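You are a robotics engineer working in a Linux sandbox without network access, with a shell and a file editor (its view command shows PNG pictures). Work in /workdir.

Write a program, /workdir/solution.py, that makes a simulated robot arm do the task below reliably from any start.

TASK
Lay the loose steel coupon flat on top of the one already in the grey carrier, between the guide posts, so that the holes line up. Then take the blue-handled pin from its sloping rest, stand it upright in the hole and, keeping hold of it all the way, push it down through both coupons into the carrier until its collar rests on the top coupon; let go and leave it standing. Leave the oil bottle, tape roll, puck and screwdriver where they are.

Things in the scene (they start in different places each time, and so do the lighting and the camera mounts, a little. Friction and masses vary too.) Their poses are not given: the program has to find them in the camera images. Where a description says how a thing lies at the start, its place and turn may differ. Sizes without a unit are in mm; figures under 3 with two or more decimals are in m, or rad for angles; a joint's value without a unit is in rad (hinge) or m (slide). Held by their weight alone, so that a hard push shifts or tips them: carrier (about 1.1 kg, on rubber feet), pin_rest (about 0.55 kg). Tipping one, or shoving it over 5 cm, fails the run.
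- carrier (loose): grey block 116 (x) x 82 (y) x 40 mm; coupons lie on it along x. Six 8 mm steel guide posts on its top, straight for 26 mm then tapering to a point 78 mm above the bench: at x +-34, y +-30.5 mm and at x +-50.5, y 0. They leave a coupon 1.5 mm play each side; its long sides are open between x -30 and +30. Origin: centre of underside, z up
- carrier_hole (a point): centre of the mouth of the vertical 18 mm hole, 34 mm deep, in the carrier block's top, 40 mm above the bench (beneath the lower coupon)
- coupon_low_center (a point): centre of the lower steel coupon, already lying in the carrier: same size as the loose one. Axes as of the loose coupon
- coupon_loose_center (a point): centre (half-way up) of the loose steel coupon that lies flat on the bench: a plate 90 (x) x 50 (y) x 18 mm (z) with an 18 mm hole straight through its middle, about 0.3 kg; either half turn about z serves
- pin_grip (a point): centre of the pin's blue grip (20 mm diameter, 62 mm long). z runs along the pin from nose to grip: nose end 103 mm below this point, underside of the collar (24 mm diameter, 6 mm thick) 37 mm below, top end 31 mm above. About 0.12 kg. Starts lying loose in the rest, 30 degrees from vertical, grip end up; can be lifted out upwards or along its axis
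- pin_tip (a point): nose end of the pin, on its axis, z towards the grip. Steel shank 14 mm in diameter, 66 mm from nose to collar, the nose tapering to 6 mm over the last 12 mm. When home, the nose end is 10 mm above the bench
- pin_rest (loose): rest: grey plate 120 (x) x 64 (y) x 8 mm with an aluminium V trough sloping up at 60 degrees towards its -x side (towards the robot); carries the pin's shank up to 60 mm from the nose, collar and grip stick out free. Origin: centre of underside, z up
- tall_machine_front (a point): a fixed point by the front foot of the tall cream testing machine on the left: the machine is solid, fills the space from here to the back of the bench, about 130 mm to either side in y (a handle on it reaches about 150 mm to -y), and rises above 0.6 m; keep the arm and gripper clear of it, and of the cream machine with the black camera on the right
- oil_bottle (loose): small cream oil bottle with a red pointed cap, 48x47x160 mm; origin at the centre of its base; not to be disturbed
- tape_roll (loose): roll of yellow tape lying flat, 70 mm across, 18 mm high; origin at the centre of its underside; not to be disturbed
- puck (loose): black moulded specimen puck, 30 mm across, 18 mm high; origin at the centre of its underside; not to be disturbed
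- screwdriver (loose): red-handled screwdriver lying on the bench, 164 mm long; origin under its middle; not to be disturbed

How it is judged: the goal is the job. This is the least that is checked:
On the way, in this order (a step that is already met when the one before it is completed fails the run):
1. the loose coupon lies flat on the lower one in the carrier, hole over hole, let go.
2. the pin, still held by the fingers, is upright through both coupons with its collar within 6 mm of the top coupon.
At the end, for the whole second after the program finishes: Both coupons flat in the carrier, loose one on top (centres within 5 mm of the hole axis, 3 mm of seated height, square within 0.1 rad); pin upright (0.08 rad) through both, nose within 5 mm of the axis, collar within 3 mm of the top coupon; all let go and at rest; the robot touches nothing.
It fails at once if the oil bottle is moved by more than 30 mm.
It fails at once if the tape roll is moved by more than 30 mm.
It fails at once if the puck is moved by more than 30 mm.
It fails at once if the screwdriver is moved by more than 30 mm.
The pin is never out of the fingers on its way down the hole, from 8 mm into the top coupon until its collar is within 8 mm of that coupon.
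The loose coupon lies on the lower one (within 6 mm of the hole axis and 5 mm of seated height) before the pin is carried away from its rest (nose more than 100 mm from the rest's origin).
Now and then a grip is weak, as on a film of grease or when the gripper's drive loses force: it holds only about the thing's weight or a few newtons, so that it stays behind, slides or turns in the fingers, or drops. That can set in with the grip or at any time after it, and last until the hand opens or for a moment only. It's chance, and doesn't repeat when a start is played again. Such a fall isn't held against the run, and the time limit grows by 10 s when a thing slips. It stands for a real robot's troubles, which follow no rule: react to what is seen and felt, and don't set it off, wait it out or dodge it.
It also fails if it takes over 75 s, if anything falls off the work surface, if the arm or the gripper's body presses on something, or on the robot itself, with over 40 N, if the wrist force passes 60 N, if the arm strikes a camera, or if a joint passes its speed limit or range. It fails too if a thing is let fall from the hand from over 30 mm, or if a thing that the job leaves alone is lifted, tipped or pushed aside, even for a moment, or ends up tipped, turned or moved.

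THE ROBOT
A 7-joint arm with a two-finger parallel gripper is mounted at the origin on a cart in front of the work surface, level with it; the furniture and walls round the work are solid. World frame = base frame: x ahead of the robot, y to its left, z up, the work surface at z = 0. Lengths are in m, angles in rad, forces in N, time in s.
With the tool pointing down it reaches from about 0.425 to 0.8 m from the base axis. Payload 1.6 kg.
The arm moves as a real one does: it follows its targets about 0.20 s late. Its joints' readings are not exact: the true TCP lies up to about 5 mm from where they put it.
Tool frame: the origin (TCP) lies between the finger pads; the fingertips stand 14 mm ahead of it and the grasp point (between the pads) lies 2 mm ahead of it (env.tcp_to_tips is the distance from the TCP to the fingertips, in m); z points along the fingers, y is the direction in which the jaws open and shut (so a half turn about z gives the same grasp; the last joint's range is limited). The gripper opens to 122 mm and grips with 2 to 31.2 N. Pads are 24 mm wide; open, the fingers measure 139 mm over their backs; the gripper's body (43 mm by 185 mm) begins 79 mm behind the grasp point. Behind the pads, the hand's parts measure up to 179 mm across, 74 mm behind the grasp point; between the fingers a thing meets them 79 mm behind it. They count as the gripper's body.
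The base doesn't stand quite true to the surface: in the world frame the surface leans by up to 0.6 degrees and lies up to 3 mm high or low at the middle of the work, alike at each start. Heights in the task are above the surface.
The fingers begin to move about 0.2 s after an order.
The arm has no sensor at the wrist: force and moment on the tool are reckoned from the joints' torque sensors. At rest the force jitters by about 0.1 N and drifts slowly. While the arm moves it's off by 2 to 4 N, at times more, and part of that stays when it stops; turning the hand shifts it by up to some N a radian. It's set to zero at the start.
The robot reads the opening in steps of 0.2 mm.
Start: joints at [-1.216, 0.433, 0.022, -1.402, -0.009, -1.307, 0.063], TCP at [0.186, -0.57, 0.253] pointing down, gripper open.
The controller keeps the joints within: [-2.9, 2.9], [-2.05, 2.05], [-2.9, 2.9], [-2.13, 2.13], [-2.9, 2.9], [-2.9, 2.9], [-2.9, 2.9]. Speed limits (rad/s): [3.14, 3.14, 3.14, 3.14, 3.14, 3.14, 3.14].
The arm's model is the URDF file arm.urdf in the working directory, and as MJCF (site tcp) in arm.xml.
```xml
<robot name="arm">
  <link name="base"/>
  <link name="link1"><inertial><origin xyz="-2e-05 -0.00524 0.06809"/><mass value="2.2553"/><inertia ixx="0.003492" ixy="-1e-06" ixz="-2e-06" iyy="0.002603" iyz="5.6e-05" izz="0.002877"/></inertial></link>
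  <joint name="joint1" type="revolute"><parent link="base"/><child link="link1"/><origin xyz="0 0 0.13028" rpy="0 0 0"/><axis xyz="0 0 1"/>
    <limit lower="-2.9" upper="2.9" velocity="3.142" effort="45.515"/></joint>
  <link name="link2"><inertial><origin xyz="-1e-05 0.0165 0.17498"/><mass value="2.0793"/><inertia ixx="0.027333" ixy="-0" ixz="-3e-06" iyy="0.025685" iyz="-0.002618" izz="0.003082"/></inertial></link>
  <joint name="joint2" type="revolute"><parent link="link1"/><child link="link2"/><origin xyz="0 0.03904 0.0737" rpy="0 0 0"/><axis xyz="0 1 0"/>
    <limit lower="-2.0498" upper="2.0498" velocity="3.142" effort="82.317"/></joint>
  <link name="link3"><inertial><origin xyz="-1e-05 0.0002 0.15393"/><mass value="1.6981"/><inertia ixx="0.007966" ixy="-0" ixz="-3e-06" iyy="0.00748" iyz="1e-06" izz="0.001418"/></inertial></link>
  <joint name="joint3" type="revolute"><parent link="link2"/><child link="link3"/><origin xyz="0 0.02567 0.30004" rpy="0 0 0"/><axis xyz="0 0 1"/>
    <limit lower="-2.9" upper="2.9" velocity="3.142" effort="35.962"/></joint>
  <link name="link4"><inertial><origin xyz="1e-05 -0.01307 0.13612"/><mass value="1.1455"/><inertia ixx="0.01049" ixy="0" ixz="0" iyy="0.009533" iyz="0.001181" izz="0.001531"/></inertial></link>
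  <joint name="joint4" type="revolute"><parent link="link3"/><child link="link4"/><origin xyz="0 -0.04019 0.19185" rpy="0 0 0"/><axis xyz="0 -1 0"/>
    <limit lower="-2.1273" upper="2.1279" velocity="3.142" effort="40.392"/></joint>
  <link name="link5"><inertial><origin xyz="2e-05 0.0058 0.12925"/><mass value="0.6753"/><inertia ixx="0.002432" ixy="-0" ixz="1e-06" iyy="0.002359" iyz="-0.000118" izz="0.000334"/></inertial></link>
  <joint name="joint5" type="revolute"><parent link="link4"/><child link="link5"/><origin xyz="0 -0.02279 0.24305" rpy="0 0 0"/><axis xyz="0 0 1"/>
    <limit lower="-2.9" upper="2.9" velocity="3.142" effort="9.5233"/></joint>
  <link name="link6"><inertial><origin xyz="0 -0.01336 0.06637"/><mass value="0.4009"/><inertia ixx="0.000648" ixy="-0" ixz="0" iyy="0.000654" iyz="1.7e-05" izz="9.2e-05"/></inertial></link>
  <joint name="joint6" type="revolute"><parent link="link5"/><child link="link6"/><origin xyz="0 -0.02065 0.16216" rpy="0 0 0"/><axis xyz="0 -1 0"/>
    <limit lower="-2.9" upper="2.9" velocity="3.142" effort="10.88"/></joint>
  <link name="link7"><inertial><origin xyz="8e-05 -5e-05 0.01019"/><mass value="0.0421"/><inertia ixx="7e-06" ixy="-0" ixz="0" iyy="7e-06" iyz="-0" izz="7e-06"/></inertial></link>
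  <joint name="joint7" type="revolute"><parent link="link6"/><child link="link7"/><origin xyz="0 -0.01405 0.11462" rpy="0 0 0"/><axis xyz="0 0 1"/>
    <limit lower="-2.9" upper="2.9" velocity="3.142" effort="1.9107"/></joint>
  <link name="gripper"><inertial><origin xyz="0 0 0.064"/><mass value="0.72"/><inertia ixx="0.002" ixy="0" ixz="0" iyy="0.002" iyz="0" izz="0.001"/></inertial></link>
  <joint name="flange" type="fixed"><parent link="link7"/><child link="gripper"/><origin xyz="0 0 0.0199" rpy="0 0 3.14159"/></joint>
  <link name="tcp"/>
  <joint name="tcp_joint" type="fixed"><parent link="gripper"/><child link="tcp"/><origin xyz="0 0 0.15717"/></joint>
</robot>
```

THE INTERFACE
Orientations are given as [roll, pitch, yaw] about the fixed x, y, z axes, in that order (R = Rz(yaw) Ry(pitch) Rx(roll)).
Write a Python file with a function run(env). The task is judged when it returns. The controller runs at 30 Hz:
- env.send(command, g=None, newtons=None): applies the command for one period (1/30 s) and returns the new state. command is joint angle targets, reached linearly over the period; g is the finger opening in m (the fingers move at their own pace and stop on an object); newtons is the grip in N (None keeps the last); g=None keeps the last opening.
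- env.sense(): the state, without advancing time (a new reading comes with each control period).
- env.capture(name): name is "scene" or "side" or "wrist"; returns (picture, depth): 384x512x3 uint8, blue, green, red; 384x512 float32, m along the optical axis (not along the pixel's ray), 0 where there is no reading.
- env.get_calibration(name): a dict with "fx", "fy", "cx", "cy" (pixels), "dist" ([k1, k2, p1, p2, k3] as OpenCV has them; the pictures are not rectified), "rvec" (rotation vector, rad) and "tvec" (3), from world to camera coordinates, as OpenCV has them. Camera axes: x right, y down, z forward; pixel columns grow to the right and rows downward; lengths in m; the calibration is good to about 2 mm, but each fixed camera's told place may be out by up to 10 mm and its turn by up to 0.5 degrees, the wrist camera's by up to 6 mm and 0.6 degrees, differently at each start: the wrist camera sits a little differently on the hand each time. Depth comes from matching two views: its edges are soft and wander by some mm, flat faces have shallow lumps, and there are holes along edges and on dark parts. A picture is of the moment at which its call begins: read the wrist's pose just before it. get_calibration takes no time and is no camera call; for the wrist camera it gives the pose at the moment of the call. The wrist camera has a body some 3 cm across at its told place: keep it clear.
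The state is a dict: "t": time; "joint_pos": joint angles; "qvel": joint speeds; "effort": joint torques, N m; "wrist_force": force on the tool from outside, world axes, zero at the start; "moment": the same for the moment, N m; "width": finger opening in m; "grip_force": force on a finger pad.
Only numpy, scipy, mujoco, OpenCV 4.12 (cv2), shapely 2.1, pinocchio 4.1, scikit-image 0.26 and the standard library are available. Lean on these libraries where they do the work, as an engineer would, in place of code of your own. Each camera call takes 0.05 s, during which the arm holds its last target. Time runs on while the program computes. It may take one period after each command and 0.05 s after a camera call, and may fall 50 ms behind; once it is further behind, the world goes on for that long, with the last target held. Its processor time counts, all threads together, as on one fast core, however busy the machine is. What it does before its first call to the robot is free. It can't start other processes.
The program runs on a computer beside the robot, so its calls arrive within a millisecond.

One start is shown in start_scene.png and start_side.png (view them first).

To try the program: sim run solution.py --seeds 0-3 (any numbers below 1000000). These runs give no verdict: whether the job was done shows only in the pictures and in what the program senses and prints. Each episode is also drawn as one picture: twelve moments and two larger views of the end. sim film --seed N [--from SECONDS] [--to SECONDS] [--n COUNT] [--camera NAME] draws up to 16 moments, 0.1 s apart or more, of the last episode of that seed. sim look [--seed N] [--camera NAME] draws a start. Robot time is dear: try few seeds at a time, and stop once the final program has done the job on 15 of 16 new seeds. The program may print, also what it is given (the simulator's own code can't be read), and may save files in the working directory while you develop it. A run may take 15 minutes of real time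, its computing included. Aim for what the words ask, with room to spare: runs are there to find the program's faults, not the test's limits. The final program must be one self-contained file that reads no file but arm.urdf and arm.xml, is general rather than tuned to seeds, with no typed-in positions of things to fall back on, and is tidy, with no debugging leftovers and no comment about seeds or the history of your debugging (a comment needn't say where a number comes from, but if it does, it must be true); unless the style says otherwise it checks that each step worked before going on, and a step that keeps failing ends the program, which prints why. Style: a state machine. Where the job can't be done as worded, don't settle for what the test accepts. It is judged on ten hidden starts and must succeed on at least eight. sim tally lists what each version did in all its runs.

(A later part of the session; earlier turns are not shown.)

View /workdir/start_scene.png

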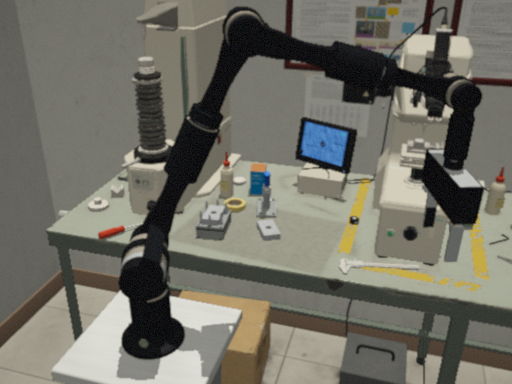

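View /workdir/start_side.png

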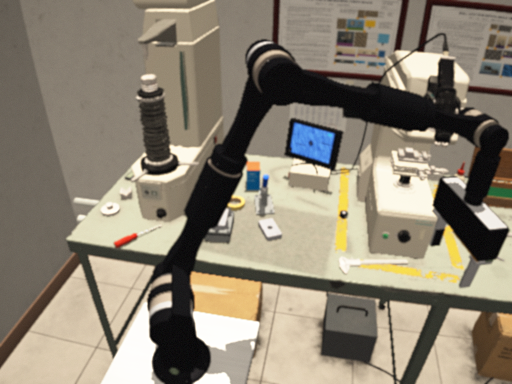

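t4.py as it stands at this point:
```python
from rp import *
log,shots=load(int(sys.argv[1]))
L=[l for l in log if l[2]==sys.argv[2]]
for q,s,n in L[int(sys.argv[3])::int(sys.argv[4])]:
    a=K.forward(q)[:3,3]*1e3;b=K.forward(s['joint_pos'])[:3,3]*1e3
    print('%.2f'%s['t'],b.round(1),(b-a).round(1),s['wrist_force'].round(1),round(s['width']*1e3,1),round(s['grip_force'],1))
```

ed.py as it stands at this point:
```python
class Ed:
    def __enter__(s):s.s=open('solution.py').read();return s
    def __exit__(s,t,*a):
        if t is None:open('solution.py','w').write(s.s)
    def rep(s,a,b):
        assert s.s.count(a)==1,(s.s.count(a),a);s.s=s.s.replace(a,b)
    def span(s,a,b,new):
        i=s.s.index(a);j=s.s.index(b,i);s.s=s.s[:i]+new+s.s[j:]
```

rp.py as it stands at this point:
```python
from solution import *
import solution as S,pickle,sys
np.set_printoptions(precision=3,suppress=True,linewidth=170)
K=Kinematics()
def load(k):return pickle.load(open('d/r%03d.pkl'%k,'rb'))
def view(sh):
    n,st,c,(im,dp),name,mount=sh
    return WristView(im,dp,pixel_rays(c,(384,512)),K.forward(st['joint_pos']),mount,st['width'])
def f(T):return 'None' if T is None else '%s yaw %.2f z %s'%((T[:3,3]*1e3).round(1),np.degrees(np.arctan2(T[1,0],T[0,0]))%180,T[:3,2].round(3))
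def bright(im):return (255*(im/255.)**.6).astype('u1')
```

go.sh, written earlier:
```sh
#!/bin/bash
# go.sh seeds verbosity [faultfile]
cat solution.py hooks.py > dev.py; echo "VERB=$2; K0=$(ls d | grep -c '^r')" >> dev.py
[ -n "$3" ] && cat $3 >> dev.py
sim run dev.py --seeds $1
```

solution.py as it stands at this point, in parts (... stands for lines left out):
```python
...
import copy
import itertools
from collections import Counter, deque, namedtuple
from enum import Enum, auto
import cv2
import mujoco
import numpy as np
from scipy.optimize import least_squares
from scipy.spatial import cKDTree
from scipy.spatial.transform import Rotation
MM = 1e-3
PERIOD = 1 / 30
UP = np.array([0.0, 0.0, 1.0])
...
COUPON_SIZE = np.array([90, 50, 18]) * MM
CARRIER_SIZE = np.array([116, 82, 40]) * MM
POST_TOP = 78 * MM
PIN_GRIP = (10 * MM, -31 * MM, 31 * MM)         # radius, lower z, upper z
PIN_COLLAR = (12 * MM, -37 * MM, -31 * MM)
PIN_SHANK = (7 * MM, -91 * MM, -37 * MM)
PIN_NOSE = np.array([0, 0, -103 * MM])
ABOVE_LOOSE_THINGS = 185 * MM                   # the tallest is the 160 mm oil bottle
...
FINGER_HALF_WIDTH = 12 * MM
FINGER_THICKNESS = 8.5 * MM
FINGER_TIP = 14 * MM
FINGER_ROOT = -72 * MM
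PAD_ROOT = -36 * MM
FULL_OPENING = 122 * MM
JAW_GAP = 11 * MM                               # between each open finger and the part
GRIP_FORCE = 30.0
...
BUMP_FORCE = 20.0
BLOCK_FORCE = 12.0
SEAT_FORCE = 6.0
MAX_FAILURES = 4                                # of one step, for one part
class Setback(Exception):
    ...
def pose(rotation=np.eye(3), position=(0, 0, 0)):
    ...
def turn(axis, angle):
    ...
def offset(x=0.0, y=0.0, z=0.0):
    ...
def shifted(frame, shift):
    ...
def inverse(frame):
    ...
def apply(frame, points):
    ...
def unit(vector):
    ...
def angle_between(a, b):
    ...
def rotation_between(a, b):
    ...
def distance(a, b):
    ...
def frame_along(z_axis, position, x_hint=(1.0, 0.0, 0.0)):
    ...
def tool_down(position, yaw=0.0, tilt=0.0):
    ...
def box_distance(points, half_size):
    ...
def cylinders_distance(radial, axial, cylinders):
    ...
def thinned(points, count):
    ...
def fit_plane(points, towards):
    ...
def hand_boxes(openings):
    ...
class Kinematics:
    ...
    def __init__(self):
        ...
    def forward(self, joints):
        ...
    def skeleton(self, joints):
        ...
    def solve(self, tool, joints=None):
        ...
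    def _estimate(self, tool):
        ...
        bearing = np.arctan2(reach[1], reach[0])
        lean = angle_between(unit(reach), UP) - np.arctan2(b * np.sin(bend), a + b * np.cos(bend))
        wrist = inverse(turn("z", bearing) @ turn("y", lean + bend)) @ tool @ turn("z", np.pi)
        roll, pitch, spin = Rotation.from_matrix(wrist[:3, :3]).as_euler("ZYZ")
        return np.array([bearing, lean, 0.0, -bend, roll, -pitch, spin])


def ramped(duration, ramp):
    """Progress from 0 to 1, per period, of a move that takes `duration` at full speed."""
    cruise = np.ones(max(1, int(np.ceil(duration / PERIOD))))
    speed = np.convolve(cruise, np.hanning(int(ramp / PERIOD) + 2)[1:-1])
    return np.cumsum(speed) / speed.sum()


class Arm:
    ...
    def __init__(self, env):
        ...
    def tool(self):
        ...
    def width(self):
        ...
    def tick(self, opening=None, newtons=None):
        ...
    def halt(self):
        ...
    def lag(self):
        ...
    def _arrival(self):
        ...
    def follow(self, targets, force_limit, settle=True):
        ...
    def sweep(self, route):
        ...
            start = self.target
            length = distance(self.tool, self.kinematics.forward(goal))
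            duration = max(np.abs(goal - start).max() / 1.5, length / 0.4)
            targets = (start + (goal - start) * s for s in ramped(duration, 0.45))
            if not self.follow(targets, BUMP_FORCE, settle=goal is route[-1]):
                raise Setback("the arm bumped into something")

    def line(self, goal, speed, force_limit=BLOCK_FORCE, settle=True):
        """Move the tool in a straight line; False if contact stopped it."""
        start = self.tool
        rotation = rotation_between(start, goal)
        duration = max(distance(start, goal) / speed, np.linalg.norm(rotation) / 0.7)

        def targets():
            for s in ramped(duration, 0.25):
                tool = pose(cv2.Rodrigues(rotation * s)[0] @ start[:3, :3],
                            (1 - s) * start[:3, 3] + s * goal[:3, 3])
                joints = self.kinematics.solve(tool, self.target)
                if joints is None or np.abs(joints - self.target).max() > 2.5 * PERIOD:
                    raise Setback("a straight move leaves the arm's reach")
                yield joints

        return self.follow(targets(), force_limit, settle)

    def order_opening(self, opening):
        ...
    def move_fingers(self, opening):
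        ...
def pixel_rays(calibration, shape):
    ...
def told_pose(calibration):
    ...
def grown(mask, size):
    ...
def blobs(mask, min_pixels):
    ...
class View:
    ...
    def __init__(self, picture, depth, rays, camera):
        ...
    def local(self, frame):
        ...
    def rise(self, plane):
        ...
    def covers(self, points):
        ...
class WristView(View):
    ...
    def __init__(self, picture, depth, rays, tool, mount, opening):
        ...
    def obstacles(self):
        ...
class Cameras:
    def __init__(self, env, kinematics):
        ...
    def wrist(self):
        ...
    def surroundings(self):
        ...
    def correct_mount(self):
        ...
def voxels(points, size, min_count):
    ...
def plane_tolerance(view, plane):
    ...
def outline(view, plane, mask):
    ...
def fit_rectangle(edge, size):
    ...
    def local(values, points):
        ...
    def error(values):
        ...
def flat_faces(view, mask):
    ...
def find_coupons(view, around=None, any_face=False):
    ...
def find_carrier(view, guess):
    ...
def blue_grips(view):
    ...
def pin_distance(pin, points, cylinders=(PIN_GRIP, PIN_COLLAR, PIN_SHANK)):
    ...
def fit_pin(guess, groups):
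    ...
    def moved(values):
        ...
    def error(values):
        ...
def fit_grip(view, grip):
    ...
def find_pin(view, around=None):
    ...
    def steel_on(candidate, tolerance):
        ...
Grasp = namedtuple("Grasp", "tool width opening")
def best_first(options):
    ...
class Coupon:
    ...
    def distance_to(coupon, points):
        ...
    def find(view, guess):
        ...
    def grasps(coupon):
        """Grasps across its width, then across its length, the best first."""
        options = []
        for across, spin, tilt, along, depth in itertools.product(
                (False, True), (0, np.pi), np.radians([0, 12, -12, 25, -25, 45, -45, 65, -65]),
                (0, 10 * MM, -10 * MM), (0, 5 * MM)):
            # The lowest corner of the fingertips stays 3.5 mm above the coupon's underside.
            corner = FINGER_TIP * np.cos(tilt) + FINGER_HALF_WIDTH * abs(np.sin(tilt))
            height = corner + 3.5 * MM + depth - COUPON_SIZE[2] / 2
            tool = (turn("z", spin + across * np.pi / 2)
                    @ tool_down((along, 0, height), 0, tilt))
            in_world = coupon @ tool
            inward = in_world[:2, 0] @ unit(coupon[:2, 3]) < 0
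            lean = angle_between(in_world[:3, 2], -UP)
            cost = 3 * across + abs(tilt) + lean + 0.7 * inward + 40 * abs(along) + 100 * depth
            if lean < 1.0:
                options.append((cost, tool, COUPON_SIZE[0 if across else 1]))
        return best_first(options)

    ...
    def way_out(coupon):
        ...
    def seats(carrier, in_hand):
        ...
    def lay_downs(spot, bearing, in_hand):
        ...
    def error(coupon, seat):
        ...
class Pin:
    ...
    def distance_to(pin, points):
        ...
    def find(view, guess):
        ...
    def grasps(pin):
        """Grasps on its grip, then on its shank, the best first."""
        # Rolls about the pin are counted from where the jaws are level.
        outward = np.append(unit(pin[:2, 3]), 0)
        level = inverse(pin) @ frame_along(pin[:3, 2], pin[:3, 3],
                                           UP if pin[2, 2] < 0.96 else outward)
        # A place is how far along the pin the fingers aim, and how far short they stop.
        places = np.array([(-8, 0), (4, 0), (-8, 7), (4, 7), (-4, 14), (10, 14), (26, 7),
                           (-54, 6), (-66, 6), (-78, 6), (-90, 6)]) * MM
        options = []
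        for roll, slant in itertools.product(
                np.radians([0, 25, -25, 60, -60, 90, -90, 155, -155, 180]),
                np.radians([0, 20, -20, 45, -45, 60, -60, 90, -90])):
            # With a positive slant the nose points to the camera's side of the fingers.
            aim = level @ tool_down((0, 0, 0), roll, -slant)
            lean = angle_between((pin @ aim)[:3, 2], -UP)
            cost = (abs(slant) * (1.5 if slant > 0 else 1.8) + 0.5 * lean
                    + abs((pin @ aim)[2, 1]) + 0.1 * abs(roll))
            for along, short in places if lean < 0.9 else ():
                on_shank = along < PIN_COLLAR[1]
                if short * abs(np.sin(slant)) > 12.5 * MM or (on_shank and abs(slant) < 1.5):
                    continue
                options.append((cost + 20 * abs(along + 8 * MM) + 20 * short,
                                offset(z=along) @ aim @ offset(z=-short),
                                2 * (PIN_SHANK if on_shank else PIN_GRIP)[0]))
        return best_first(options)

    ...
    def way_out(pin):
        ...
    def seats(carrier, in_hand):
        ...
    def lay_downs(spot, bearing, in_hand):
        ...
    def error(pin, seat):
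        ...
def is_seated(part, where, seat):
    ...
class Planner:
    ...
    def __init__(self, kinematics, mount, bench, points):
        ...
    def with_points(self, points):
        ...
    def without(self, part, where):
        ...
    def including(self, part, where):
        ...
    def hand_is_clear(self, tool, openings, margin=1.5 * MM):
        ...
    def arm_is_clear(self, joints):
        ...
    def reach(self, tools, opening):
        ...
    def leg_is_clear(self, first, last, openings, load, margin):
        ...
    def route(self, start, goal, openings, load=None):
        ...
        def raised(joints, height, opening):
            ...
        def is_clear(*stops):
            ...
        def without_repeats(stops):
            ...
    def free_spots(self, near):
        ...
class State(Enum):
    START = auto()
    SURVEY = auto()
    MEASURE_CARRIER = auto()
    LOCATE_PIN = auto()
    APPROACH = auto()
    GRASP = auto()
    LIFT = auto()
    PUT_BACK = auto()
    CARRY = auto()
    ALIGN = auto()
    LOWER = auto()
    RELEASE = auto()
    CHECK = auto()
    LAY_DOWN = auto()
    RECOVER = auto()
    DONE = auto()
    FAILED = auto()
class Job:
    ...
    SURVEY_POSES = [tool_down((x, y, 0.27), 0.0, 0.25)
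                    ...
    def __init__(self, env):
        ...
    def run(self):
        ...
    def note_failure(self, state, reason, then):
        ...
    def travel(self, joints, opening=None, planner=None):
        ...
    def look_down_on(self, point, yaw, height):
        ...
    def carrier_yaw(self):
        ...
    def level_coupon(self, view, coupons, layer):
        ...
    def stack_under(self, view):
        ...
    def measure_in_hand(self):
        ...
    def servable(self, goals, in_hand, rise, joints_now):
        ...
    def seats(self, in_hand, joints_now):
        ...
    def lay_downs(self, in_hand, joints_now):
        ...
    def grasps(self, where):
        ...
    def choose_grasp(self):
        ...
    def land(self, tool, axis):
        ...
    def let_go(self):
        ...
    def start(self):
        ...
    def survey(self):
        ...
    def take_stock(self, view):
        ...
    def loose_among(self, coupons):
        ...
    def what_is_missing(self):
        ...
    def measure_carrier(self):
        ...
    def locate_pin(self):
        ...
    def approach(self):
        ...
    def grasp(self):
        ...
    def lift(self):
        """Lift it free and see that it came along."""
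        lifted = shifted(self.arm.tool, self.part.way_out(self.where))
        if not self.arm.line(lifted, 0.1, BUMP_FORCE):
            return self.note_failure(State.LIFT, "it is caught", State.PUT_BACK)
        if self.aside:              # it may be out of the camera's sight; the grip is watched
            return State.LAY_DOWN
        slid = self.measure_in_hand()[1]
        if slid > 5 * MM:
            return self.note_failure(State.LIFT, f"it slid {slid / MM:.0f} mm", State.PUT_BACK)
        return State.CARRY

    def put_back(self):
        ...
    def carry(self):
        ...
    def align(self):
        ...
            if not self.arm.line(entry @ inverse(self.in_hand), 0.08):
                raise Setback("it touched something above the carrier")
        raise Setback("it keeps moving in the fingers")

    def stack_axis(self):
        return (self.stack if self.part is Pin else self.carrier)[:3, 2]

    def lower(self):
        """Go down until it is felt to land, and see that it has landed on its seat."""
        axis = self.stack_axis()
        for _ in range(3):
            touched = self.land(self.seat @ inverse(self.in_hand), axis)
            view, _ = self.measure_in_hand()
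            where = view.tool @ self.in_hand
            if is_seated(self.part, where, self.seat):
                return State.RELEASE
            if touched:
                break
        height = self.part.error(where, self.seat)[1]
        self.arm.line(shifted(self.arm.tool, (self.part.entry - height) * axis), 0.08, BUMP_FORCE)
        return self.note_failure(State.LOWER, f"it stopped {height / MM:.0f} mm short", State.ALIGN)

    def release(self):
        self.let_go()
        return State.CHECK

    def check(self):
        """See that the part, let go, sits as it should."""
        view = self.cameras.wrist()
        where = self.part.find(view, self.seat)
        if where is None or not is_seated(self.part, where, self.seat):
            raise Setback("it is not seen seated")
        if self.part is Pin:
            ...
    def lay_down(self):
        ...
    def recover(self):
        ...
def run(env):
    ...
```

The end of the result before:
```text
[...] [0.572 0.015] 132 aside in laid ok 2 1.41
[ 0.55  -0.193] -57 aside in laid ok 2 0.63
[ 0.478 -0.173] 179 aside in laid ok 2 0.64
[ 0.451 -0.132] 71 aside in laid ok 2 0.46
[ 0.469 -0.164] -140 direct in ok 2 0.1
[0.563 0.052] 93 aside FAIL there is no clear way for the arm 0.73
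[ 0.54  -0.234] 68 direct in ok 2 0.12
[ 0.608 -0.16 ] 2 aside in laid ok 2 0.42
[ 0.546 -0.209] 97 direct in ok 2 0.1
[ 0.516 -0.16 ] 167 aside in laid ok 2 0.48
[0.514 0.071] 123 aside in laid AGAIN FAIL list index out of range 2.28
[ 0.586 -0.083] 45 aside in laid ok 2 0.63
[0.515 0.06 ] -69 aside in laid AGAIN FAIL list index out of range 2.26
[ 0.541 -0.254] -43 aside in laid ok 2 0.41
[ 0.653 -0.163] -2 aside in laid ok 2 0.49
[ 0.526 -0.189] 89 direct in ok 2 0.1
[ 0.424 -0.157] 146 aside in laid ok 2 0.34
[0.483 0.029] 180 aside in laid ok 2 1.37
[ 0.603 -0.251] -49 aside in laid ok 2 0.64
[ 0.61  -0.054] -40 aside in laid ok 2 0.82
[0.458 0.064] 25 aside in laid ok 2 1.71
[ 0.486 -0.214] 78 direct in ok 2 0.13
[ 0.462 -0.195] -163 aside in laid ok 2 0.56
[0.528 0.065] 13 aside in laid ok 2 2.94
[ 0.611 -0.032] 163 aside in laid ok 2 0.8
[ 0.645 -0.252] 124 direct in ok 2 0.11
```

```bash
cd /workdir; ./go.sh 6-6 0 fB.py
echo "FAULTS=[drops(('coupon:carry',near(.175)),('pin:lower',after(.7)))]" > fA.py; ./go.sh 7-7 0 fA.py
```

```text
seed 6: ran (50.4 s, 2.33 s of it while the program computed)
  peaks (forces smoothed over 0.04 s; joint_speed as a share of its limit): {'wrist_N': 5.44, 'joint_speed': 0.45}
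  printed:
    REC 42658
      7.2 survey           dF 4.8 car [490.  -53.4   1.7] x[ pin [ 0.62 -0.12  0.12]
     10.8 approach         dF 3.3 [ 490.5 -280.4    8.8] x[-1.    0.02  0.01] z[ 0.009 -0.011  1.   ] G [0.  0.  8.5] x[-1.  0.  0.] z[ 0.  0. -1.] aside=False
          seated? coupon:lower [0.58 0.44 0.15]
     18.7 lower            dF 9.5 hand [ 0.3 -0.   8.4] x[-1. -0. -0.] z[ 0.005  0.    -1.   ] w49.8 g30
          seated? coupon:check [0.17 0.36 0.19]
     23.7 approach         dF 2.8 [ 623.7 -115.6  120.4] x[0.86 0.01 0.5 ] z[-0.502  0.015  0.865] G [ 0.  0. -8.] x[ 1.   -0.04 -0.  ] z[ 0. -0. -1.] aside=False
       INJECT drop 27.9
    28.5 s, CARRY (pin): it slipped out of the fingers
     33.3 survey           dF 5.0 car [491.9 -54.    2.3] x[ pin [ 0.48 -0.11  0.02]
     34.9 approach         dF 0.0 [ 476.3 -106.1   16.8] x[0.13 0.63 0.76] z[-0.991  0.09   0.098] G None aside=False
    34.7 s, APPROACH (pin): there is no way to grip it where it lies
     38.1 survey           dF 4.1 car [491.9 -54.    2.3] x[ pin [ 0.48 -0.11  0.02]
     39.7 approach         dF 0.0 [ 476.6 -106.2   16.7] x[0.13 0.68 0.72] z[-0.991  0.087  0.098] G None aside=False
    39.5 s, APPROACH (pin): there is no way to grip it where it lies
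     42.6 survey           dF 4.1 car [491.9 -54.    2.3] x[ pin [ 0.48 -0.11  0.02]
     44.2 approach         dF 0.0 [ 476.3 -106.3   16.8] x[0.13 0.71 0.69] z[-0.991  0.088  0.099] G None aside=False
    44.0 s, APPROACH (pin): there is no way to grip it where it lies
     47.5 survey           dF 4.9 car [491.9 -54.    2.3] x[ pin [ 0.48 -0.11  0.02]
     49.0 approach         dF 0.0 [ 476.3 -106.2   16.8] x[0.13 0.69 0.71] z[-0.991  0.087  0.098] G None aside=False
    48.8 s, APPROACH (pin): there is no way to grip it where it lies
    Giving up at step APPROACH: there is no way to grip it where it lies
seed 6 drawn, picture: /workdir/pics/film_14_6.png
1 run
seed 7: ran (46.89 s, 1.52 s of it while the program computed)
  peaks (forces smoothed over 0.04 s; joint_speed as a share of its limit): {'wrist_N': 16.59, 'joint_speed': 0.48}
  printed:
    REC 57953
      7.2 survey           dF 5.2 car [517.7  -6.9   1.4] x[ pin [ 0.57 -0.18  0.12]
     10.4 approach         dF 3.8 [ 436.8 -154.3   10.8] x[ 0.81  0.59 -0.  ] z[ 0.007 -0.004  1.   ] G [0.  0.  8.5] x[1. 0. 0.] z[ 0. -0. -1.] aside=False
       INJECT drop 13.2
    13.9 s, CARRY (coupon): it slipped out of the fingers
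     18.6 survey           dF 3.5 car [520.2  -6.    2.6] x[ pin [ 0.57 -0.18  0.12]
     22.0 approach         dF 3.4 [ 434.5 -155.4   11.1] x[ 0.81  0.59 -0.02] z[ 0.021 -0.002  1.   ] G [0.  0.  8.5] x[1. 0. 0.] z[ 0. -0. -1.] aside=False
          seated? coupon:lower [0.36 0.36 0.09]
     30.2 lower            dF 7.2 hand [0.5 0.  8.6] x[1. 0. 0.] z[ 0.002 -0.001 -1.   ] w49.8 g30
          seated? coupon:check [0.81 0.42 0.33]
     35.2 approach         dF 3.8 [ 570.1 -175.   120.2] x[0.87 0.03 0.49] z[-0.49   0.098  0.866] G [ 0.  0. -8.] x[ 0.98 -0.2  -0.  ] z[-0. -0. -1.] aside=False
       INJECT drop 43.0
          seated? pin:lower [ 2.19 -0.12  1.06]
     43.8 lower            dF17.8 hand [ 0.  -0.3 35.5] x[ 0.98 -0.2   0.01] z[ 0.012 -0.011 -1.   ] w18.8 g30
     45.4 release          dF18.7 
          seated? pin:check [ 1.92 -0.2   0.03]
    Done: the coupons are stacked and the pin is home.
seed 7 drawn, picture: /workdir/pics/film_15_7.png
1 run
```

```bash
cd /workdir; python - <<'E'
import cv2,numpy as np
a=cv2.imread('pics/film_14_6.png')[675:];b=cv2.imread('pics/film_15_7.png')[675:];cv2.imwrite('d/m.png',np.vstack([a,b]))
E
python t4.py 57953 pin:lower 18 2
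```

View /workdir/d/m.png

```text
42.93 [520.5  -7.  169.4] [-0.  -0.1  6.4] [-2.4  0.   0.1] 19.3 30.0
43.00 [520.5  -7.  167.1] [-0.  -0.1  6.5] [-3.3  0.9  0.3] 19.3 30.0
43.07 [520.5  -7.1 164.8] [-0.  -0.1  6.5] [-2.5  1.2  0.7] 19.3 30.0
43.13 [520.5  -7.  162.5] [-0.  -0.1  6.5] [-3.   1.1  0.9] 19.3 30.0
43.20 [520.5  -7.1 160.2] [-0.  -0.1  6.5] [-3.3  2.3 -0.1] 19.3 30.0
43.27 [520.8  -7.3 158.3] [ 0.2 -0.4  6.9] [-2.7  1.1  1.1] 20.9 0.0
43.33 [521.   -7.3 156.2] [ 0.5 -0.4  7.1] [-3.8  0.8  1.4] 21.2 0.0
43.40 [520.8  -7.3 153.8] [ 0.3 -0.4  6.9] [-3.1  1.1  0.5] 21.4 0.0
43.47 [520.8  -7.5 151.5] [ 0.2 -0.6  7. ] [-3.3  1.5  9.8] 19.2 21.7
43.53 [520.7  -7.5 151.5] [ 0.1 -0.6  9.3] [-4.7  1.4  9.9] 18.8 30.0
43.60 [521.4  -7.6 151.4] [ 0.3 -0.  -0.1] [-6.1  2.7 14.3] 18.8 30.0
43.67 [522.   -7.6 151.4] [ 0.8 -0.  -0.1] [-5.5  3.  15.4] 18.8 30.0
```

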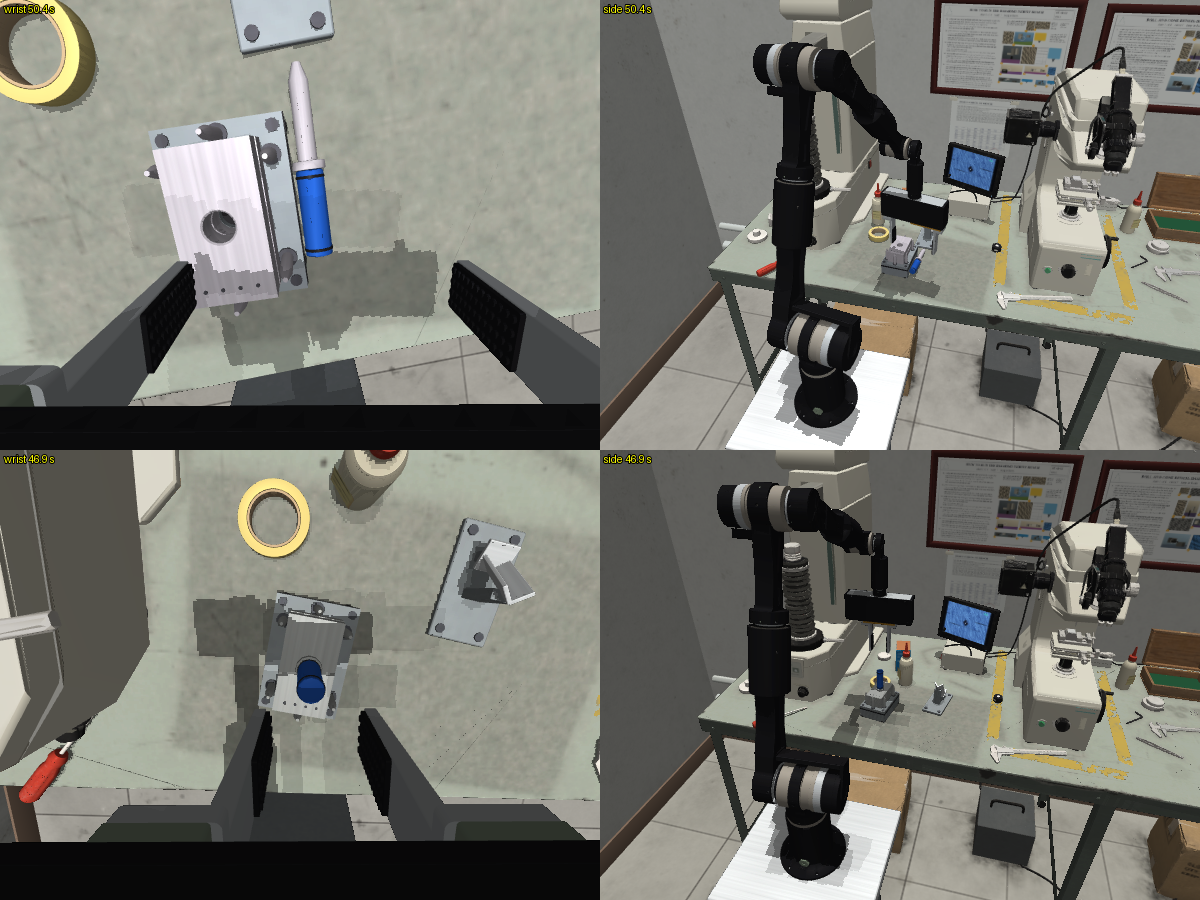

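```bash
cd /workdir; python - <<'E'
from ed import Ed
with Ed() as e:
    e.span("        places = np.array([(-8, 0)","        options = []",'''        places = np.array([(-8, 0), (4, 0), (-8, 7), (4, 7), (-4, 14), (10, 14), (22, 7), (31, 7),
                           *itertools.product((-54, -66, -78, -90), (8, 12))]) * MM
''')
    e.span("    def lower(self):","    def release(",'''    def lower(self):
        """Go down until it is felt to land, and see that it has landed on its seat."""
        axis = self.stack_axis()
        for _ in range(3):
            touched = self.land(self.seat @ inverse(self.in_hand), axis)
            expected = self.in_hand
            view, _ = self.measure_in_hand()
            where = view.tool @ self.in_hand
            if is_seated(self.part, where, self.seat):
                ran_ahead = ((view.tool @ expected)[:3, 3] - where[:3, 3]) @ axis
                if self.part is Coupon or ran_ahead < 6 * MM:
                    return State.RELEASE
                self.where = where      # the pin must be held all the way down: do it again
                return self.note_failure(State.LOWER, "it slid down by itself", State.PUT_BACK)
            if touched:
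                break
        height = self.part.error(where, self.seat)[1]
        self.arm.line(shifted(self.arm.tool, (self.part.entry - height) * axis), 0.08, BUMP_FORCE)
        return self.note_failure(State.LOWER, f"it stopped {height / MM:.0f} mm short", State.ALIGN)

''')
E
cat > t9.py <<'E'
from rp import *
k=int(sys.argv[1]);log,shots=load(k);P=np.load('d/c%d.npy'%k)
ws=[s for s in shots if s[0]=='wrist'];v=view([s for s in ws if 'survey' in s[4]][-2])
class J(Job):
    def __init__(s):pass
j=J();j.planner=Planner(K,ws[-1][5],v.bench,P);j.part=Pin;j.stack=pose(position=(.4917,-.054,.0023));j.where=find_pin(view(ws[-1]))
print(j.choose_grasp())
E
python t9.py 42658 && ./go.sh 6-6 0 fB.py
echo "FAULTS=[drops(('coupon:carry',near(.15)),('pin:lower',after(.4)))]" > fA.py; ./go.sh 8-8 0 fA.py
```

```text
(Grasp(tool=array([[ 0.   , -0.702, -0.712,  0.009],
       [-0.   , -0.712,  0.702, -0.008],
       [-1.   , -0.   , -0.   , -0.09 ],
       [ 0.   ,  0.   ,  0.   ,  1.   ]]), width=0.014, opening=0.036), array([-0.139,  0.604,  0.   , -1.574, -0.006, -1.062, -0.048]), True)
seed 6: ran (73.67 s, 2.35 s of it while the program computed)
  peaks (forces smoothed over 0.04 s; joint_speed as a share of its limit): {'wrist_N': 7.73, 'joint_speed': 0.49}
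  printed:
    REC 2766
      7.2 survey           dF 4.2 car [490.  -53.4   1.7] x[ pin [ 0.62 -0.12  0.12]
     10.7 approach         dF 3.3 [ 490.5 -280.4    8.8] x[-1.    0.02  0.01] z[ 0.009 -0.011  1.   ] G [0.  0.  8.5] x[-1.  0.  0.] z[ 0.  0. -1.] aside=False
          seated? coupon:lower [0.65 0.45 0.11]
     18.6 lower            dF 9.5 hand [ 0.2 -0.   8.4] x[-1. -0. -0.] z[ 0.003 -0.001 -1.   ] w49.8 g30
          seated? coupon:check [0.35 0.36 0.04]
     23.5 approach         dF 2.5 [ 623.9 -115.7  120.3] x[0.86 0.02 0.5 ] z[-0.503  0.02   0.864] G [ 0.  0. -8.] x[ 1.   -0.05 -0.  ] z[ 0. -0. -1.] aside=False
       INJECT drop 27.7
    28.3 s, CARRY (pin): it slipped out of the fingers
     33.2 survey           dF 3.8 car [491.8 -54.2   2.3] x[ pin [ 0.48 -0.11  0.02]
     36.4 approach         dF 4.1 [ 481.9 -108.1   16.8] x[0.1  0.3  0.95] z[-0.994  0.039  0.098] G [  7.6  -2.4 -78. ] x[ 0. -0. -1.] z[-0.953  0.303 -0.   ] aside=True
    39.3 s, LIFT (pin): it slipped out of the fingers
     44.5 survey           dF 3.7 car [491.8 -54.2   2.3] x[ pin [ 0.48 -0.11  0.02]
     47.8 approach         dF 4.8 [ 482.5 -107.6   16.7] x[-0.09  0.06 -0.99] z[-0.993  0.061  0.098] G [ -8.   -0.4 -78. ] x[-0. -0. -1.] z[ 0.999  0.049 -0.   ] aside=True
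    53.9 s, LAY_DOWN (pin): it needs another grip
     59.2 approach         dF 4.7 [ 481.8 -220.9   12.2] x[-0.05  0.   -1.  ] z[-0.081 -0.997 -0.   ] G [-12.1  -0.6   3. ] x[-0.5  -0.02 -0.87] z[ 0.865  0.043 -0.5  ] aside=False
          seated? pin:lower [ 0.66 -0.24  0.33]
     70.5 lower            dF 6.6 hand [-3.6  0.  11.6] x[-0.51 -0.05  0.86] z[-0.862 -0.004 -0.506] w19.0 g30
          seated? pin:check [1.56 0.27 0.68]
    Done: the coupons are stacked and the pin is home.
seed 6 drawn, picture: /workdir/pics/film_16_6.png
1 run
seed 8: ran (82.53 s, 1.92 s of it while the program computed)
  peaks (forces smoothed over 0.04 s; joint_speed as a share of its limit): {'wrist_N': 15.2, 'joint_speed': 0.45}
  printed:
    REC 56866
      7.1 survey           dF 3.8 car [498.8 -45.2   1.7] x[ pin [ 0.65 -0.18  0.12]
     10.5 approach         dF 4.5 [ 469.7 -195.4   10.6] x[-0.99  0.16  0.01] z[ 0.005 -0.002  1.   ] G [0.  0.  8.5] x[-1.  0.  0.] z[ 0.  0. -1.] aside=False
       INJECT drop 14.4
    15.0 s, CARRY (coupon): it slipped out of the fingers
     19.8 survey           dF 4.7 car [499.8 -44.7   2.5] x[ pin [ 0.65 -0.18  0.12]
     22.9 approach         dF 4.3 [ 526.5 -181.4   10.2] x[ 0.88  0.48 -0.  ] z[ 0.005 -0.001  1.   ] G [0.  0.  8.5] x[1. 0. 0.] z[ 0. -0. -1.] aside=False
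    26.0 s, LIFT (coupon): it slid 5 mm
     30.5 approach         dF 4.4 [ 529.2 -180.6   10.9] x[ 0.88  0.48 -0.01] z[0.005 0.003 1.   ] G [0.  0.  8.5] x[1. 0. 0.] z[ 0. -0. -1.] aside=False
    33.4 s, LIFT (coupon): it slid 13 mm
    33.6 s, PUT_BACK (coupon): it slipped out of the fingers
     38.7 survey           dF 5.6 car [499.4 -43.7   2.5] x[ pin [ 0.65 -0.18  0.12]
     41.8 approach         dF 3.8 [ 524.  -182.8   10.2] x[ 0.9   0.44 -0.  ] z[ 0.007 -0.007  1.   ] G [0.  0.  8.5] x[1. 0. 0.] z[ 0. -0. -1.] aside=False
          seated? coupon:lower [0.76 0.22 0.3 ]
     49.7 lower            dF 7.7 hand [ 0.5 -0.   8.5] x[ 1. -0.  0.] z[ 0.004  0.002 -1.   ] w49.8 g30
          seated? coupon:check [0.5  0.2  0.14]
     54.7 approach         dF 2.5 [ 652.7 -181.9  120.1] x[0.87 0.03 0.5 ] z[-0.498  0.04   0.866] G [ 0.  0. -8.] x[ 0.99 -0.1   0.  ] z[ 0. -0. -1.] aside=False
       INJECT drop 62.0
     62.6 lower            dF13.4 hand [ 0.2  0.2 -7.8] x[ 0.99 -0.1   0.  ] z[ 0.003 -0.002 -1.   ] w1.2 g5
    62.6 s, LOWER (pin): it slipped out of the fingers
     64.8 recover          dF14.1 
     67.7 survey           dF 3.7 car [499.6 -43.7   2.5] x[ pin [ 0.5  -0.04  0.12]
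     70.0 approach         dF 2.2 [498.9 -43.2 115.5] x[ 1.   -0.   -0.01] z[0.011 0.005 1.   ] G [ 0.  0. -8.] x[ 1.   -0.08  0.  ] z[ 0. -0. -1.] aside=False
          seated? pin:lower [0.43 0.03 0.26]
     79.3 lower            dF 7.5 hand [ 0. -0. -8.] x[ 1.   -0.08  0.  ] z[ 0.002 -0.007 -1.   ] w19.3 g30
          seated? pin:check [0.47 0.01 0.13]
    Done: the coupons are stacked and the pin is home.
seed 8 drawn, picture: /workdir/pics/film_17_8.png
1 run
```

```bash
cd /workdir; cat > t10.py <<'E'
from rp import *
log,shots=load(int(sys.argv[1]));a,b=float(sys.argv[2]),float(sys.argv[3])
for q,s,n in [l for l in log if a<l[1]['t']<b][::3]:
    print('%.2f'%s['t'],n,(K.forward(s['joint_pos'])[:3,3]*1e3).round(1),s['wrist_force'].round(1),round(s['width']*1e3,1),round(s['grip_force'],1))
E
python t10.py 2766 38.2 39.5; echo; python t10.py 56866 24.6 27.4; echo; python t10.py 56866 32.1 33.8
sim film --seed 8 --from 24.9 --to 27.3 --n 8 --camera wrist; sim film --seed 6 --from 38.1 --to 39.5 --n 8 --camera wrist
python - <<'E'
import cv2,numpy as np,glob,os
f=sorted(glob.glob('pics/part_*'),key=os.path.getmtime)[-2:]
cv2.imwrite('d/m.png',np.vstack([cv2.imread(x) for x in f]))
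E
```

View /workdir/d/m.png

```text
38.23 pin:grasp [ 561.2 -112.    18.5] [-4.5 -1.   0.3] 36.1 0.0
38.33 pin:grasp [ 561.2 -112.    18.2] [-4.5 -1.2  0.5] 36.1 0.0
38.43 pin:grasp [ 561.2 -112.    18. ] [-4.7 -1.2  1. ] 36.1 0.0
38.53 pin:grasp [ 561.2 -112.    18. ] [-4.9 -0.7  1. ] 23.9 0.0
38.63 pin:grasp [ 561.2 -112.    17.9] [-4.7 -1.1  1.4] 13.3 30.0
38.73 pin:lift [ 561.2 -112.    17.9] [-4.5 -1.3  1.3] 13.3 30.0
38.83 pin:lift [ 561.1 -112.    17.9] [-4.6 -1.3  1.3] 13.7 11.4
38.93 pin:lift [ 561.  -111.9   18. ] [-4. -1.  1.] 13.7 10.9
39.03 pin:lift [ 559.6 -111.6   18.8] [-2.7 -0.6 -0.8] 13.7 11.5
39.13 pin:lift [ 559.6 -111.6   26.8] [-1.8 -0.3 -1.9] 13.7 10.8
39.23 pin:lift [ 558.3 -111.6   37.4] [-5.6 -0.5 -0.1] 3.9 0.0
39.33 pin:lift [ 558.9 -112.1   41.5] [-3.9 -1.7  0.7] 0.5 0.0
39.43 pin:recover [ 558.9 -111.7   41.4] [-6.9 -0.5  0.8] 0.5 0.0

24.63 coupon:grasp [ 529.3 -180.4   19.5] [6.5 3.  0.9] 59.9 0.0
24.73 coupon:grasp [ 529.3 -180.3   19.5] [6.3 2.8 1. ] 49.8 30.0
24.93 coupon:lift [ 529.3 -180.3   19.5] [6.3 2.8 1.2] 49.8 30.0
25.03 coupon:lift [ 529.3 -180.3   19.5] [6.6 3.1 1.4] 49.8 30.0
25.13 coupon:lift [ 529.3 -180.3   19.5] [6.6 2.9 1.3] 49.8 30.0
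25.23 coupon:lift [ 527.5 -179.6   19.8] [ 9.2  2.6 -3.1] 49.8 30.0
25.33 coupon:lift [ 521.2 -177.7   25. ] [ 5.5  2.6 -5.9] 49.8 30.0
25.43 coupon:lift [ 526.6 -179.2   34.3] [ 6.   3.3 -4.2] 49.8 30.0
25.53 coupon:lift [ 529.4 -179.7   40.2] [ 6.5  3.7 -3.8] 49.8 30.0
25.63 coupon:lift [ 528.3 -178.8   42.1] [ 6.9  1.6 -4.8] 49.8 30.0
25.73 coupon:lift [ 528.  -178.6   43.1] [ 6.8  2.1 -4.7] 49.8 30.0
25.83 coupon:lift [ 528.4 -179.    43.8] [ 6.4  2.4 -5.1] 49.8 30.0
25.93 coupon:lift [ 528.6 -179.3   44.2] [ 6.3  2.9 -3.6] 49.8 27.5
26.08 coupon:put_back [ 529.2 -180.2   44.5] [ 5.   2.4 -3.1] 49.8 30.0
26.18 coupon:put_back [ 529.1 -180.5   44.4] [ 5.6  2.8 -3.8] 49.8 30.0
26.28 coupon:put_back [ 529.  -180.9   44.5] [ 6.4  3.1 -4.2] 49.8 30.0
26.38 coupon:put_back [ 529.1 -181.4   44.8] [ 7.8  2.9 -3.4] 49.8 30.0
26.48 coupon:put_back [ 529.  -181.3   44.9] [ 7.7  3.2 -3.4] 49.8 30.0
26.58 coupon:put_back [ 529.  -181.3   44.8] [ 7.6  3.3 -3.7] 49.8 30.0
26.68 coupon:put_back [ 530.8 -181.7   44.8] [ 6.5  2.7 -3. ] 49.8 30.0
26.78 coupon:put_back [ 532.3 -182.1   42.5] [ 5.6  3.9 -3.5] 49.8 30.0
26.88 coupon:put_back [ 532.4 -182.1   38.3] [ 6.1  3.1 -1.7] 49.8 30.0
26.98 coupon:put_back [ 531.1 -181.7   33.5] [ 6.6  2.4 -2.6] 49.8 30.0
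27.08 coupon:put_back [ 529.4 -181.2   30.2] [ 6.2  2.  -2.8] 49.8 30.0
27.18 coupon:put_back [ 529.3 -181.2   28.6] [ 6.8  3.2 -2.7] 49.8 30.0
27.28 coupon:put_back [ 529.1 -181.1   27.7] [ 7.2  3.3 -2.8] 49.8 30.0
27.38 coupon:put_back [ 528.9 -181.1   26.8] [ 7.   2.9 -2.7] 49.8 30.0

32.13 coupon:grasp [ 529.4 -181.3   19.5] [ 7.1  2.3 -0. ] 65.3 0.0
32.23 coupon:grasp [ 529.3 -181.3   19.4] [7.1 2.7 0.3] 49.8 30.0
32.33 coupon:grasp [ 529.3 -181.3   19.4] [7.1 2.5 0.5] 49.8 30.0
32.48 coupon:lift [ 529.3 -181.3   19.4] [6.9 2.5 0.5] 49.8 30.0
32.58 coupon:lift [ 529.3 -181.3   19.4] [7.  2.3 0.1] 49.8 30.0
32.68 coupon:lift [ 529.1 -181.2   19.5] [ 8.6  1.7 -2.5] 49.8 30.0
32.78 coupon:lift [ 521.9 -179.1   22.7] [ 7.   3.2 -3.9] 49.8 30.0
32.88 coupon:lift [ 524.2 -180.1   31.2] [ 6.   1.6 -5.2] 49.8 30.0
32.98 coupon:lift [ 529.4 -181.2   38.8] [ 6.7  4.1 -3.6] 49.8 30.0
33.08 coupon:lift [ 528.3 -181.1   41.6] [ 6.9  3.7 -4.9] 49.8 30.0
33.18 coupon:lift [ 527.4 -180.7   42.8] [ 7.5  3.1 -4.1] 49.8 30.0
33.28 coupon:lift [ 527.7 -180.9   43.6] [ 6.8  2.6 -3.6] 49.8 26.3
33.48 coupon:put_back [ 530.6 -181.9   46. ] [ 6.4  3.1 -1.5] 6.3 0.0
33.58 coupon:put_back [ 530.6 -181.7   45.9] [ 6.1  2.6 -1.5] 0.7 0.0
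33.68 coupon:recover [ 530.5 -181.8   46. ] [ 5.8  2.1 -1.2] 0.5 0.0
33.78 coupon:recover [ 530.6 -181.8   46.1] [ 6.3  1.9 -1.1] 0.5 0.0
picture: /workdir/pics/part_2_8.png
picture: /workdir/pics/part_3_6.png
```

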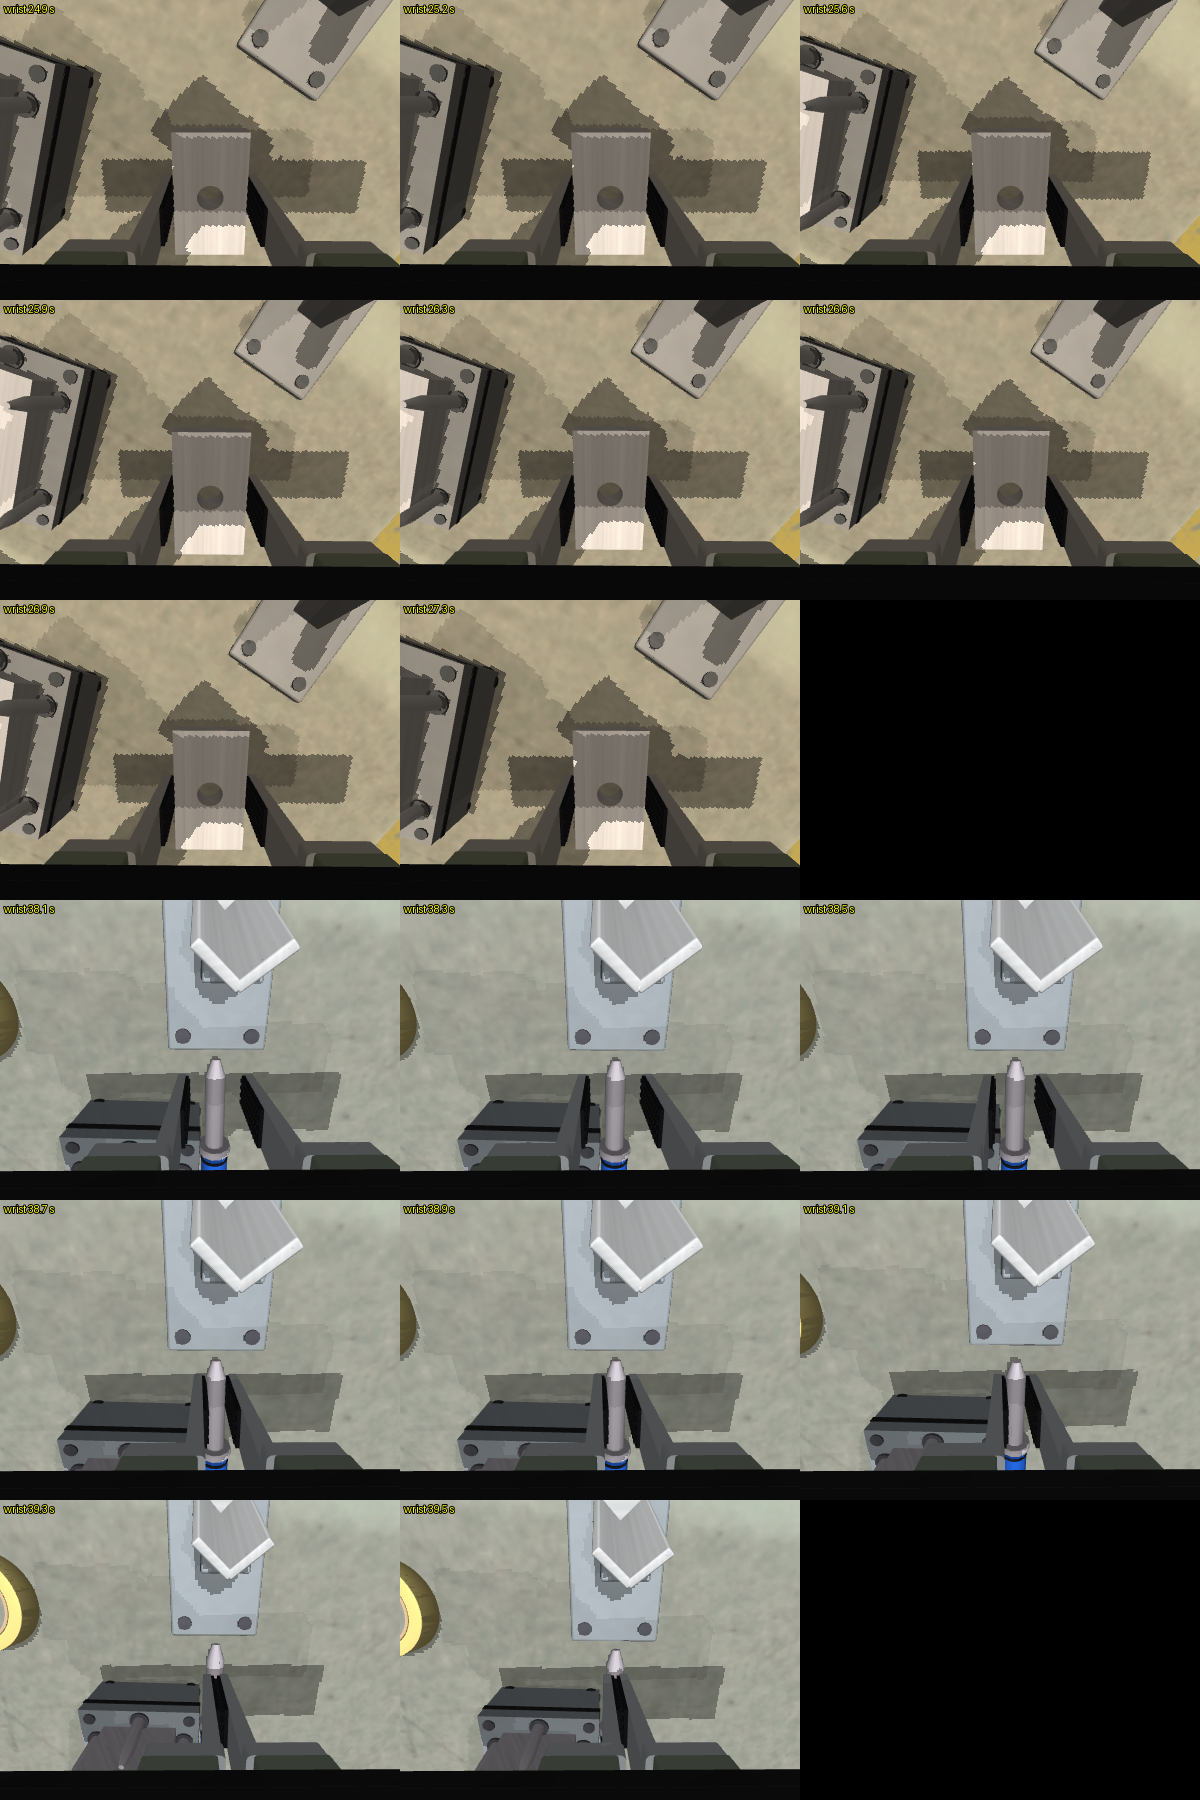

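```bash
cd /workdir; python - <<'E'
from ed import Ed
with Ed() as e:
    e.rep("def line(self, goal, speed, force_limit=BLOCK_FORCE, settle=True):","def line(self, goal, speed, force_limit=BLOCK_FORCE, settle=True, ramp=0.25):")
    e.rep("ramped(duration, 0.25)","ramped(duration, ramp)")
    e.rep("self.arm.line(lifted, 0.1, BUMP_FORCE):","self.arm.line(lifted, 0.1, BUMP_FORCE, ramp=0.6):")
E
echo "aim=lambda r:(lambda p,j,t:np.linalg.norm(j.arm.tool[:2,3]-j.carrier[:2,3])<r)" >> hooks.py
echo "FAULTS=[drops(('coupon:carry',aim(.06)),('pin:carry',aim(.04)))]" > fA.py; ./go.sh 9-10 0 fA.py
```

```text
seed 9: stopped at 75.00 s: out of time (75.0 s, 1.91 s of it while the program computed)
  peaks (forces smoothed over 0.04 s; joint_speed as a share of its limit): {'wrist_N': 12.14, 'joint_speed': 0.54}
  printed:
    REC 65941
      7.1 survey           dF 4.7 car [537.2 -53.5   2.9] x[ pin [ 0.61 -0.16  0.12]
     10.5 approach         dF 2.5 [ 524.6 -278.1   11. ] x[0.96 0.29 0.  ] z[-0.002 -0.003  1.   ] G [0.  0.  8.5] x[1. 0. 0.] z[ 0. -0. -1.] aside=False
       INJECT drop 14.9
    15.6 s, CARRY (coupon): it slipped out of the fingers
     20.5 survey           dF 3.8 car [538.3 -53.4   3.1] x[ pin [ 0.61 -0.16  0.12]
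     23.7 approach         dF 3.4 [ 612.8 -163.1  120.5] x[ 0.86 -0.01  0.51] z[-0.513 -0.012  0.859] G [ 0.  0. -8.] x[ 1.    0.03 -0.  ] z[ 0. -0. -1.] aside=False
       INJECT drop 28.8
    29.4 s, CARRY (pin): it slipped out of the fingers
     34.5 survey           dF 4.0 car [538.3 -53.4   3.1] x[ pin [ 0.38 -0.04  0.  ]
     37.5 approach         dF 2.2 [354.9 -54.5  17.3] x[ 0.05  1.   -0.  ] z[-0.995  0.05   0.089] G [ -0.  -8. -66.] x[ 0. -0. -1.] z[ 0.004  1.    -0.   ] aside=True
    43.4 s, LAY_DOWN (pin): it needs another grip
     48.9 approach         dF 4.6 [ 441.2 -235.3   14. ] x[-0.99  0.14 -0.  ] z[-0.14 -0.99  0.  ] G [ -0.1 -12.1   3. ] x[-0.   -0.5  -0.87] z[ 0.004  0.866 -0.5  ] aside=False
    60.6 s, ALIGN (pin): it keeps moving in the fingers
     63.7 recover          dF15.2 
     70.3 survey           dF 5.4 car [538.3 -53.4   3.1] x[ pin None
    70.2 s, SURVEY (pin): the pin is not seen
seed 10: ran (71.06 s, 2.19 s of it while the program computed)
  peaks (forces smoothed over 0.04 s; joint_speed as a share of its limit): {'wrist_N': 6.69, 'joint_speed': 0.5}
  printed:
    REC 61126
      7.2 survey           dF 3.7 car [425.  -62.7   3.1] x[ pin [ 0.59 -0.1   0.12]
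     11.0 approach         dF 2.5 [ 488.7 -187.8   10.5] x[ 0.96  0.28 -0.  ] z[ 0.005 -0.005  1.   ] G [0.  0.  8.5] x[1. 0. 0.] z[ 0. -0. -1.] aside=False
       INJECT drop 15.3
    15.9 s, CARRY (coupon): it slipped out of the fingers
     20.7 survey           dF 3.0 car [426.2 -63.3   3. ] x[ pin [ 0.59 -0.1   0.12]
     23.7 approach         dF 4.4 [ 452.1 -100.4   66.1] x[-1.    0.08 -0.05] z[-0.081 -0.505  0.86 ] G [0.  0.  8.5] x[-1.  0.  0.] z[ 0.  0. -1.] aside=False
          seated? coupon:lower [ 0.35 -0.35  0.22]
     32.3 lower            dF 8.5 hand [ 0.7 -0.2  8.5] x[-1. -0. -0.] z[ 0.004 -0.001 -1.   ] w49.8 g30
          seated? coupon:check [ 0.09 -0.26  0.43]
     37.3 approach         dF 4.0 [587.5 -98.3 120.4] x[ 0.87 -0.06  0.5 ] z[-0.5   -0.095  0.861] G [ 0.  0. -8.] x[ 0.97  0.22 -0.  ] z[-0. -0. -1.] aside=False
       INJECT drop 42.4
    43.0 s, CARRY (pin): it slipped out of the fingers
     51.0 survey           dF 5.5 car [426.2 -63.3   3. ] x[ pin None
    50.9 s, SURVEY (pin): the pin is not seen
     57.2 survey           dF 4.4 car [426.2 -63.3   3. ] x[ pin None
    57.1 s, SURVEY (pin): the pin is not seen
     63.4 survey           dF 4.6 car [426.2 -63.3   3. ] x[ pin None
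    63.3 s, SURVEY (pin): the pin is not seen
     69.6 survey           dF 5.8 car [426.2 -63.3   3. ] x[ pin None
    69.5 s, SURVEY (pin): the pin is not seen
    Giving up at step SURVEY: the pin is not seen
seed 9 drawn, picture: /workdir/pics/film_19_9.png
seed 10 drawn, picture: /workdir/pics/film_19_10.png
2 run
```

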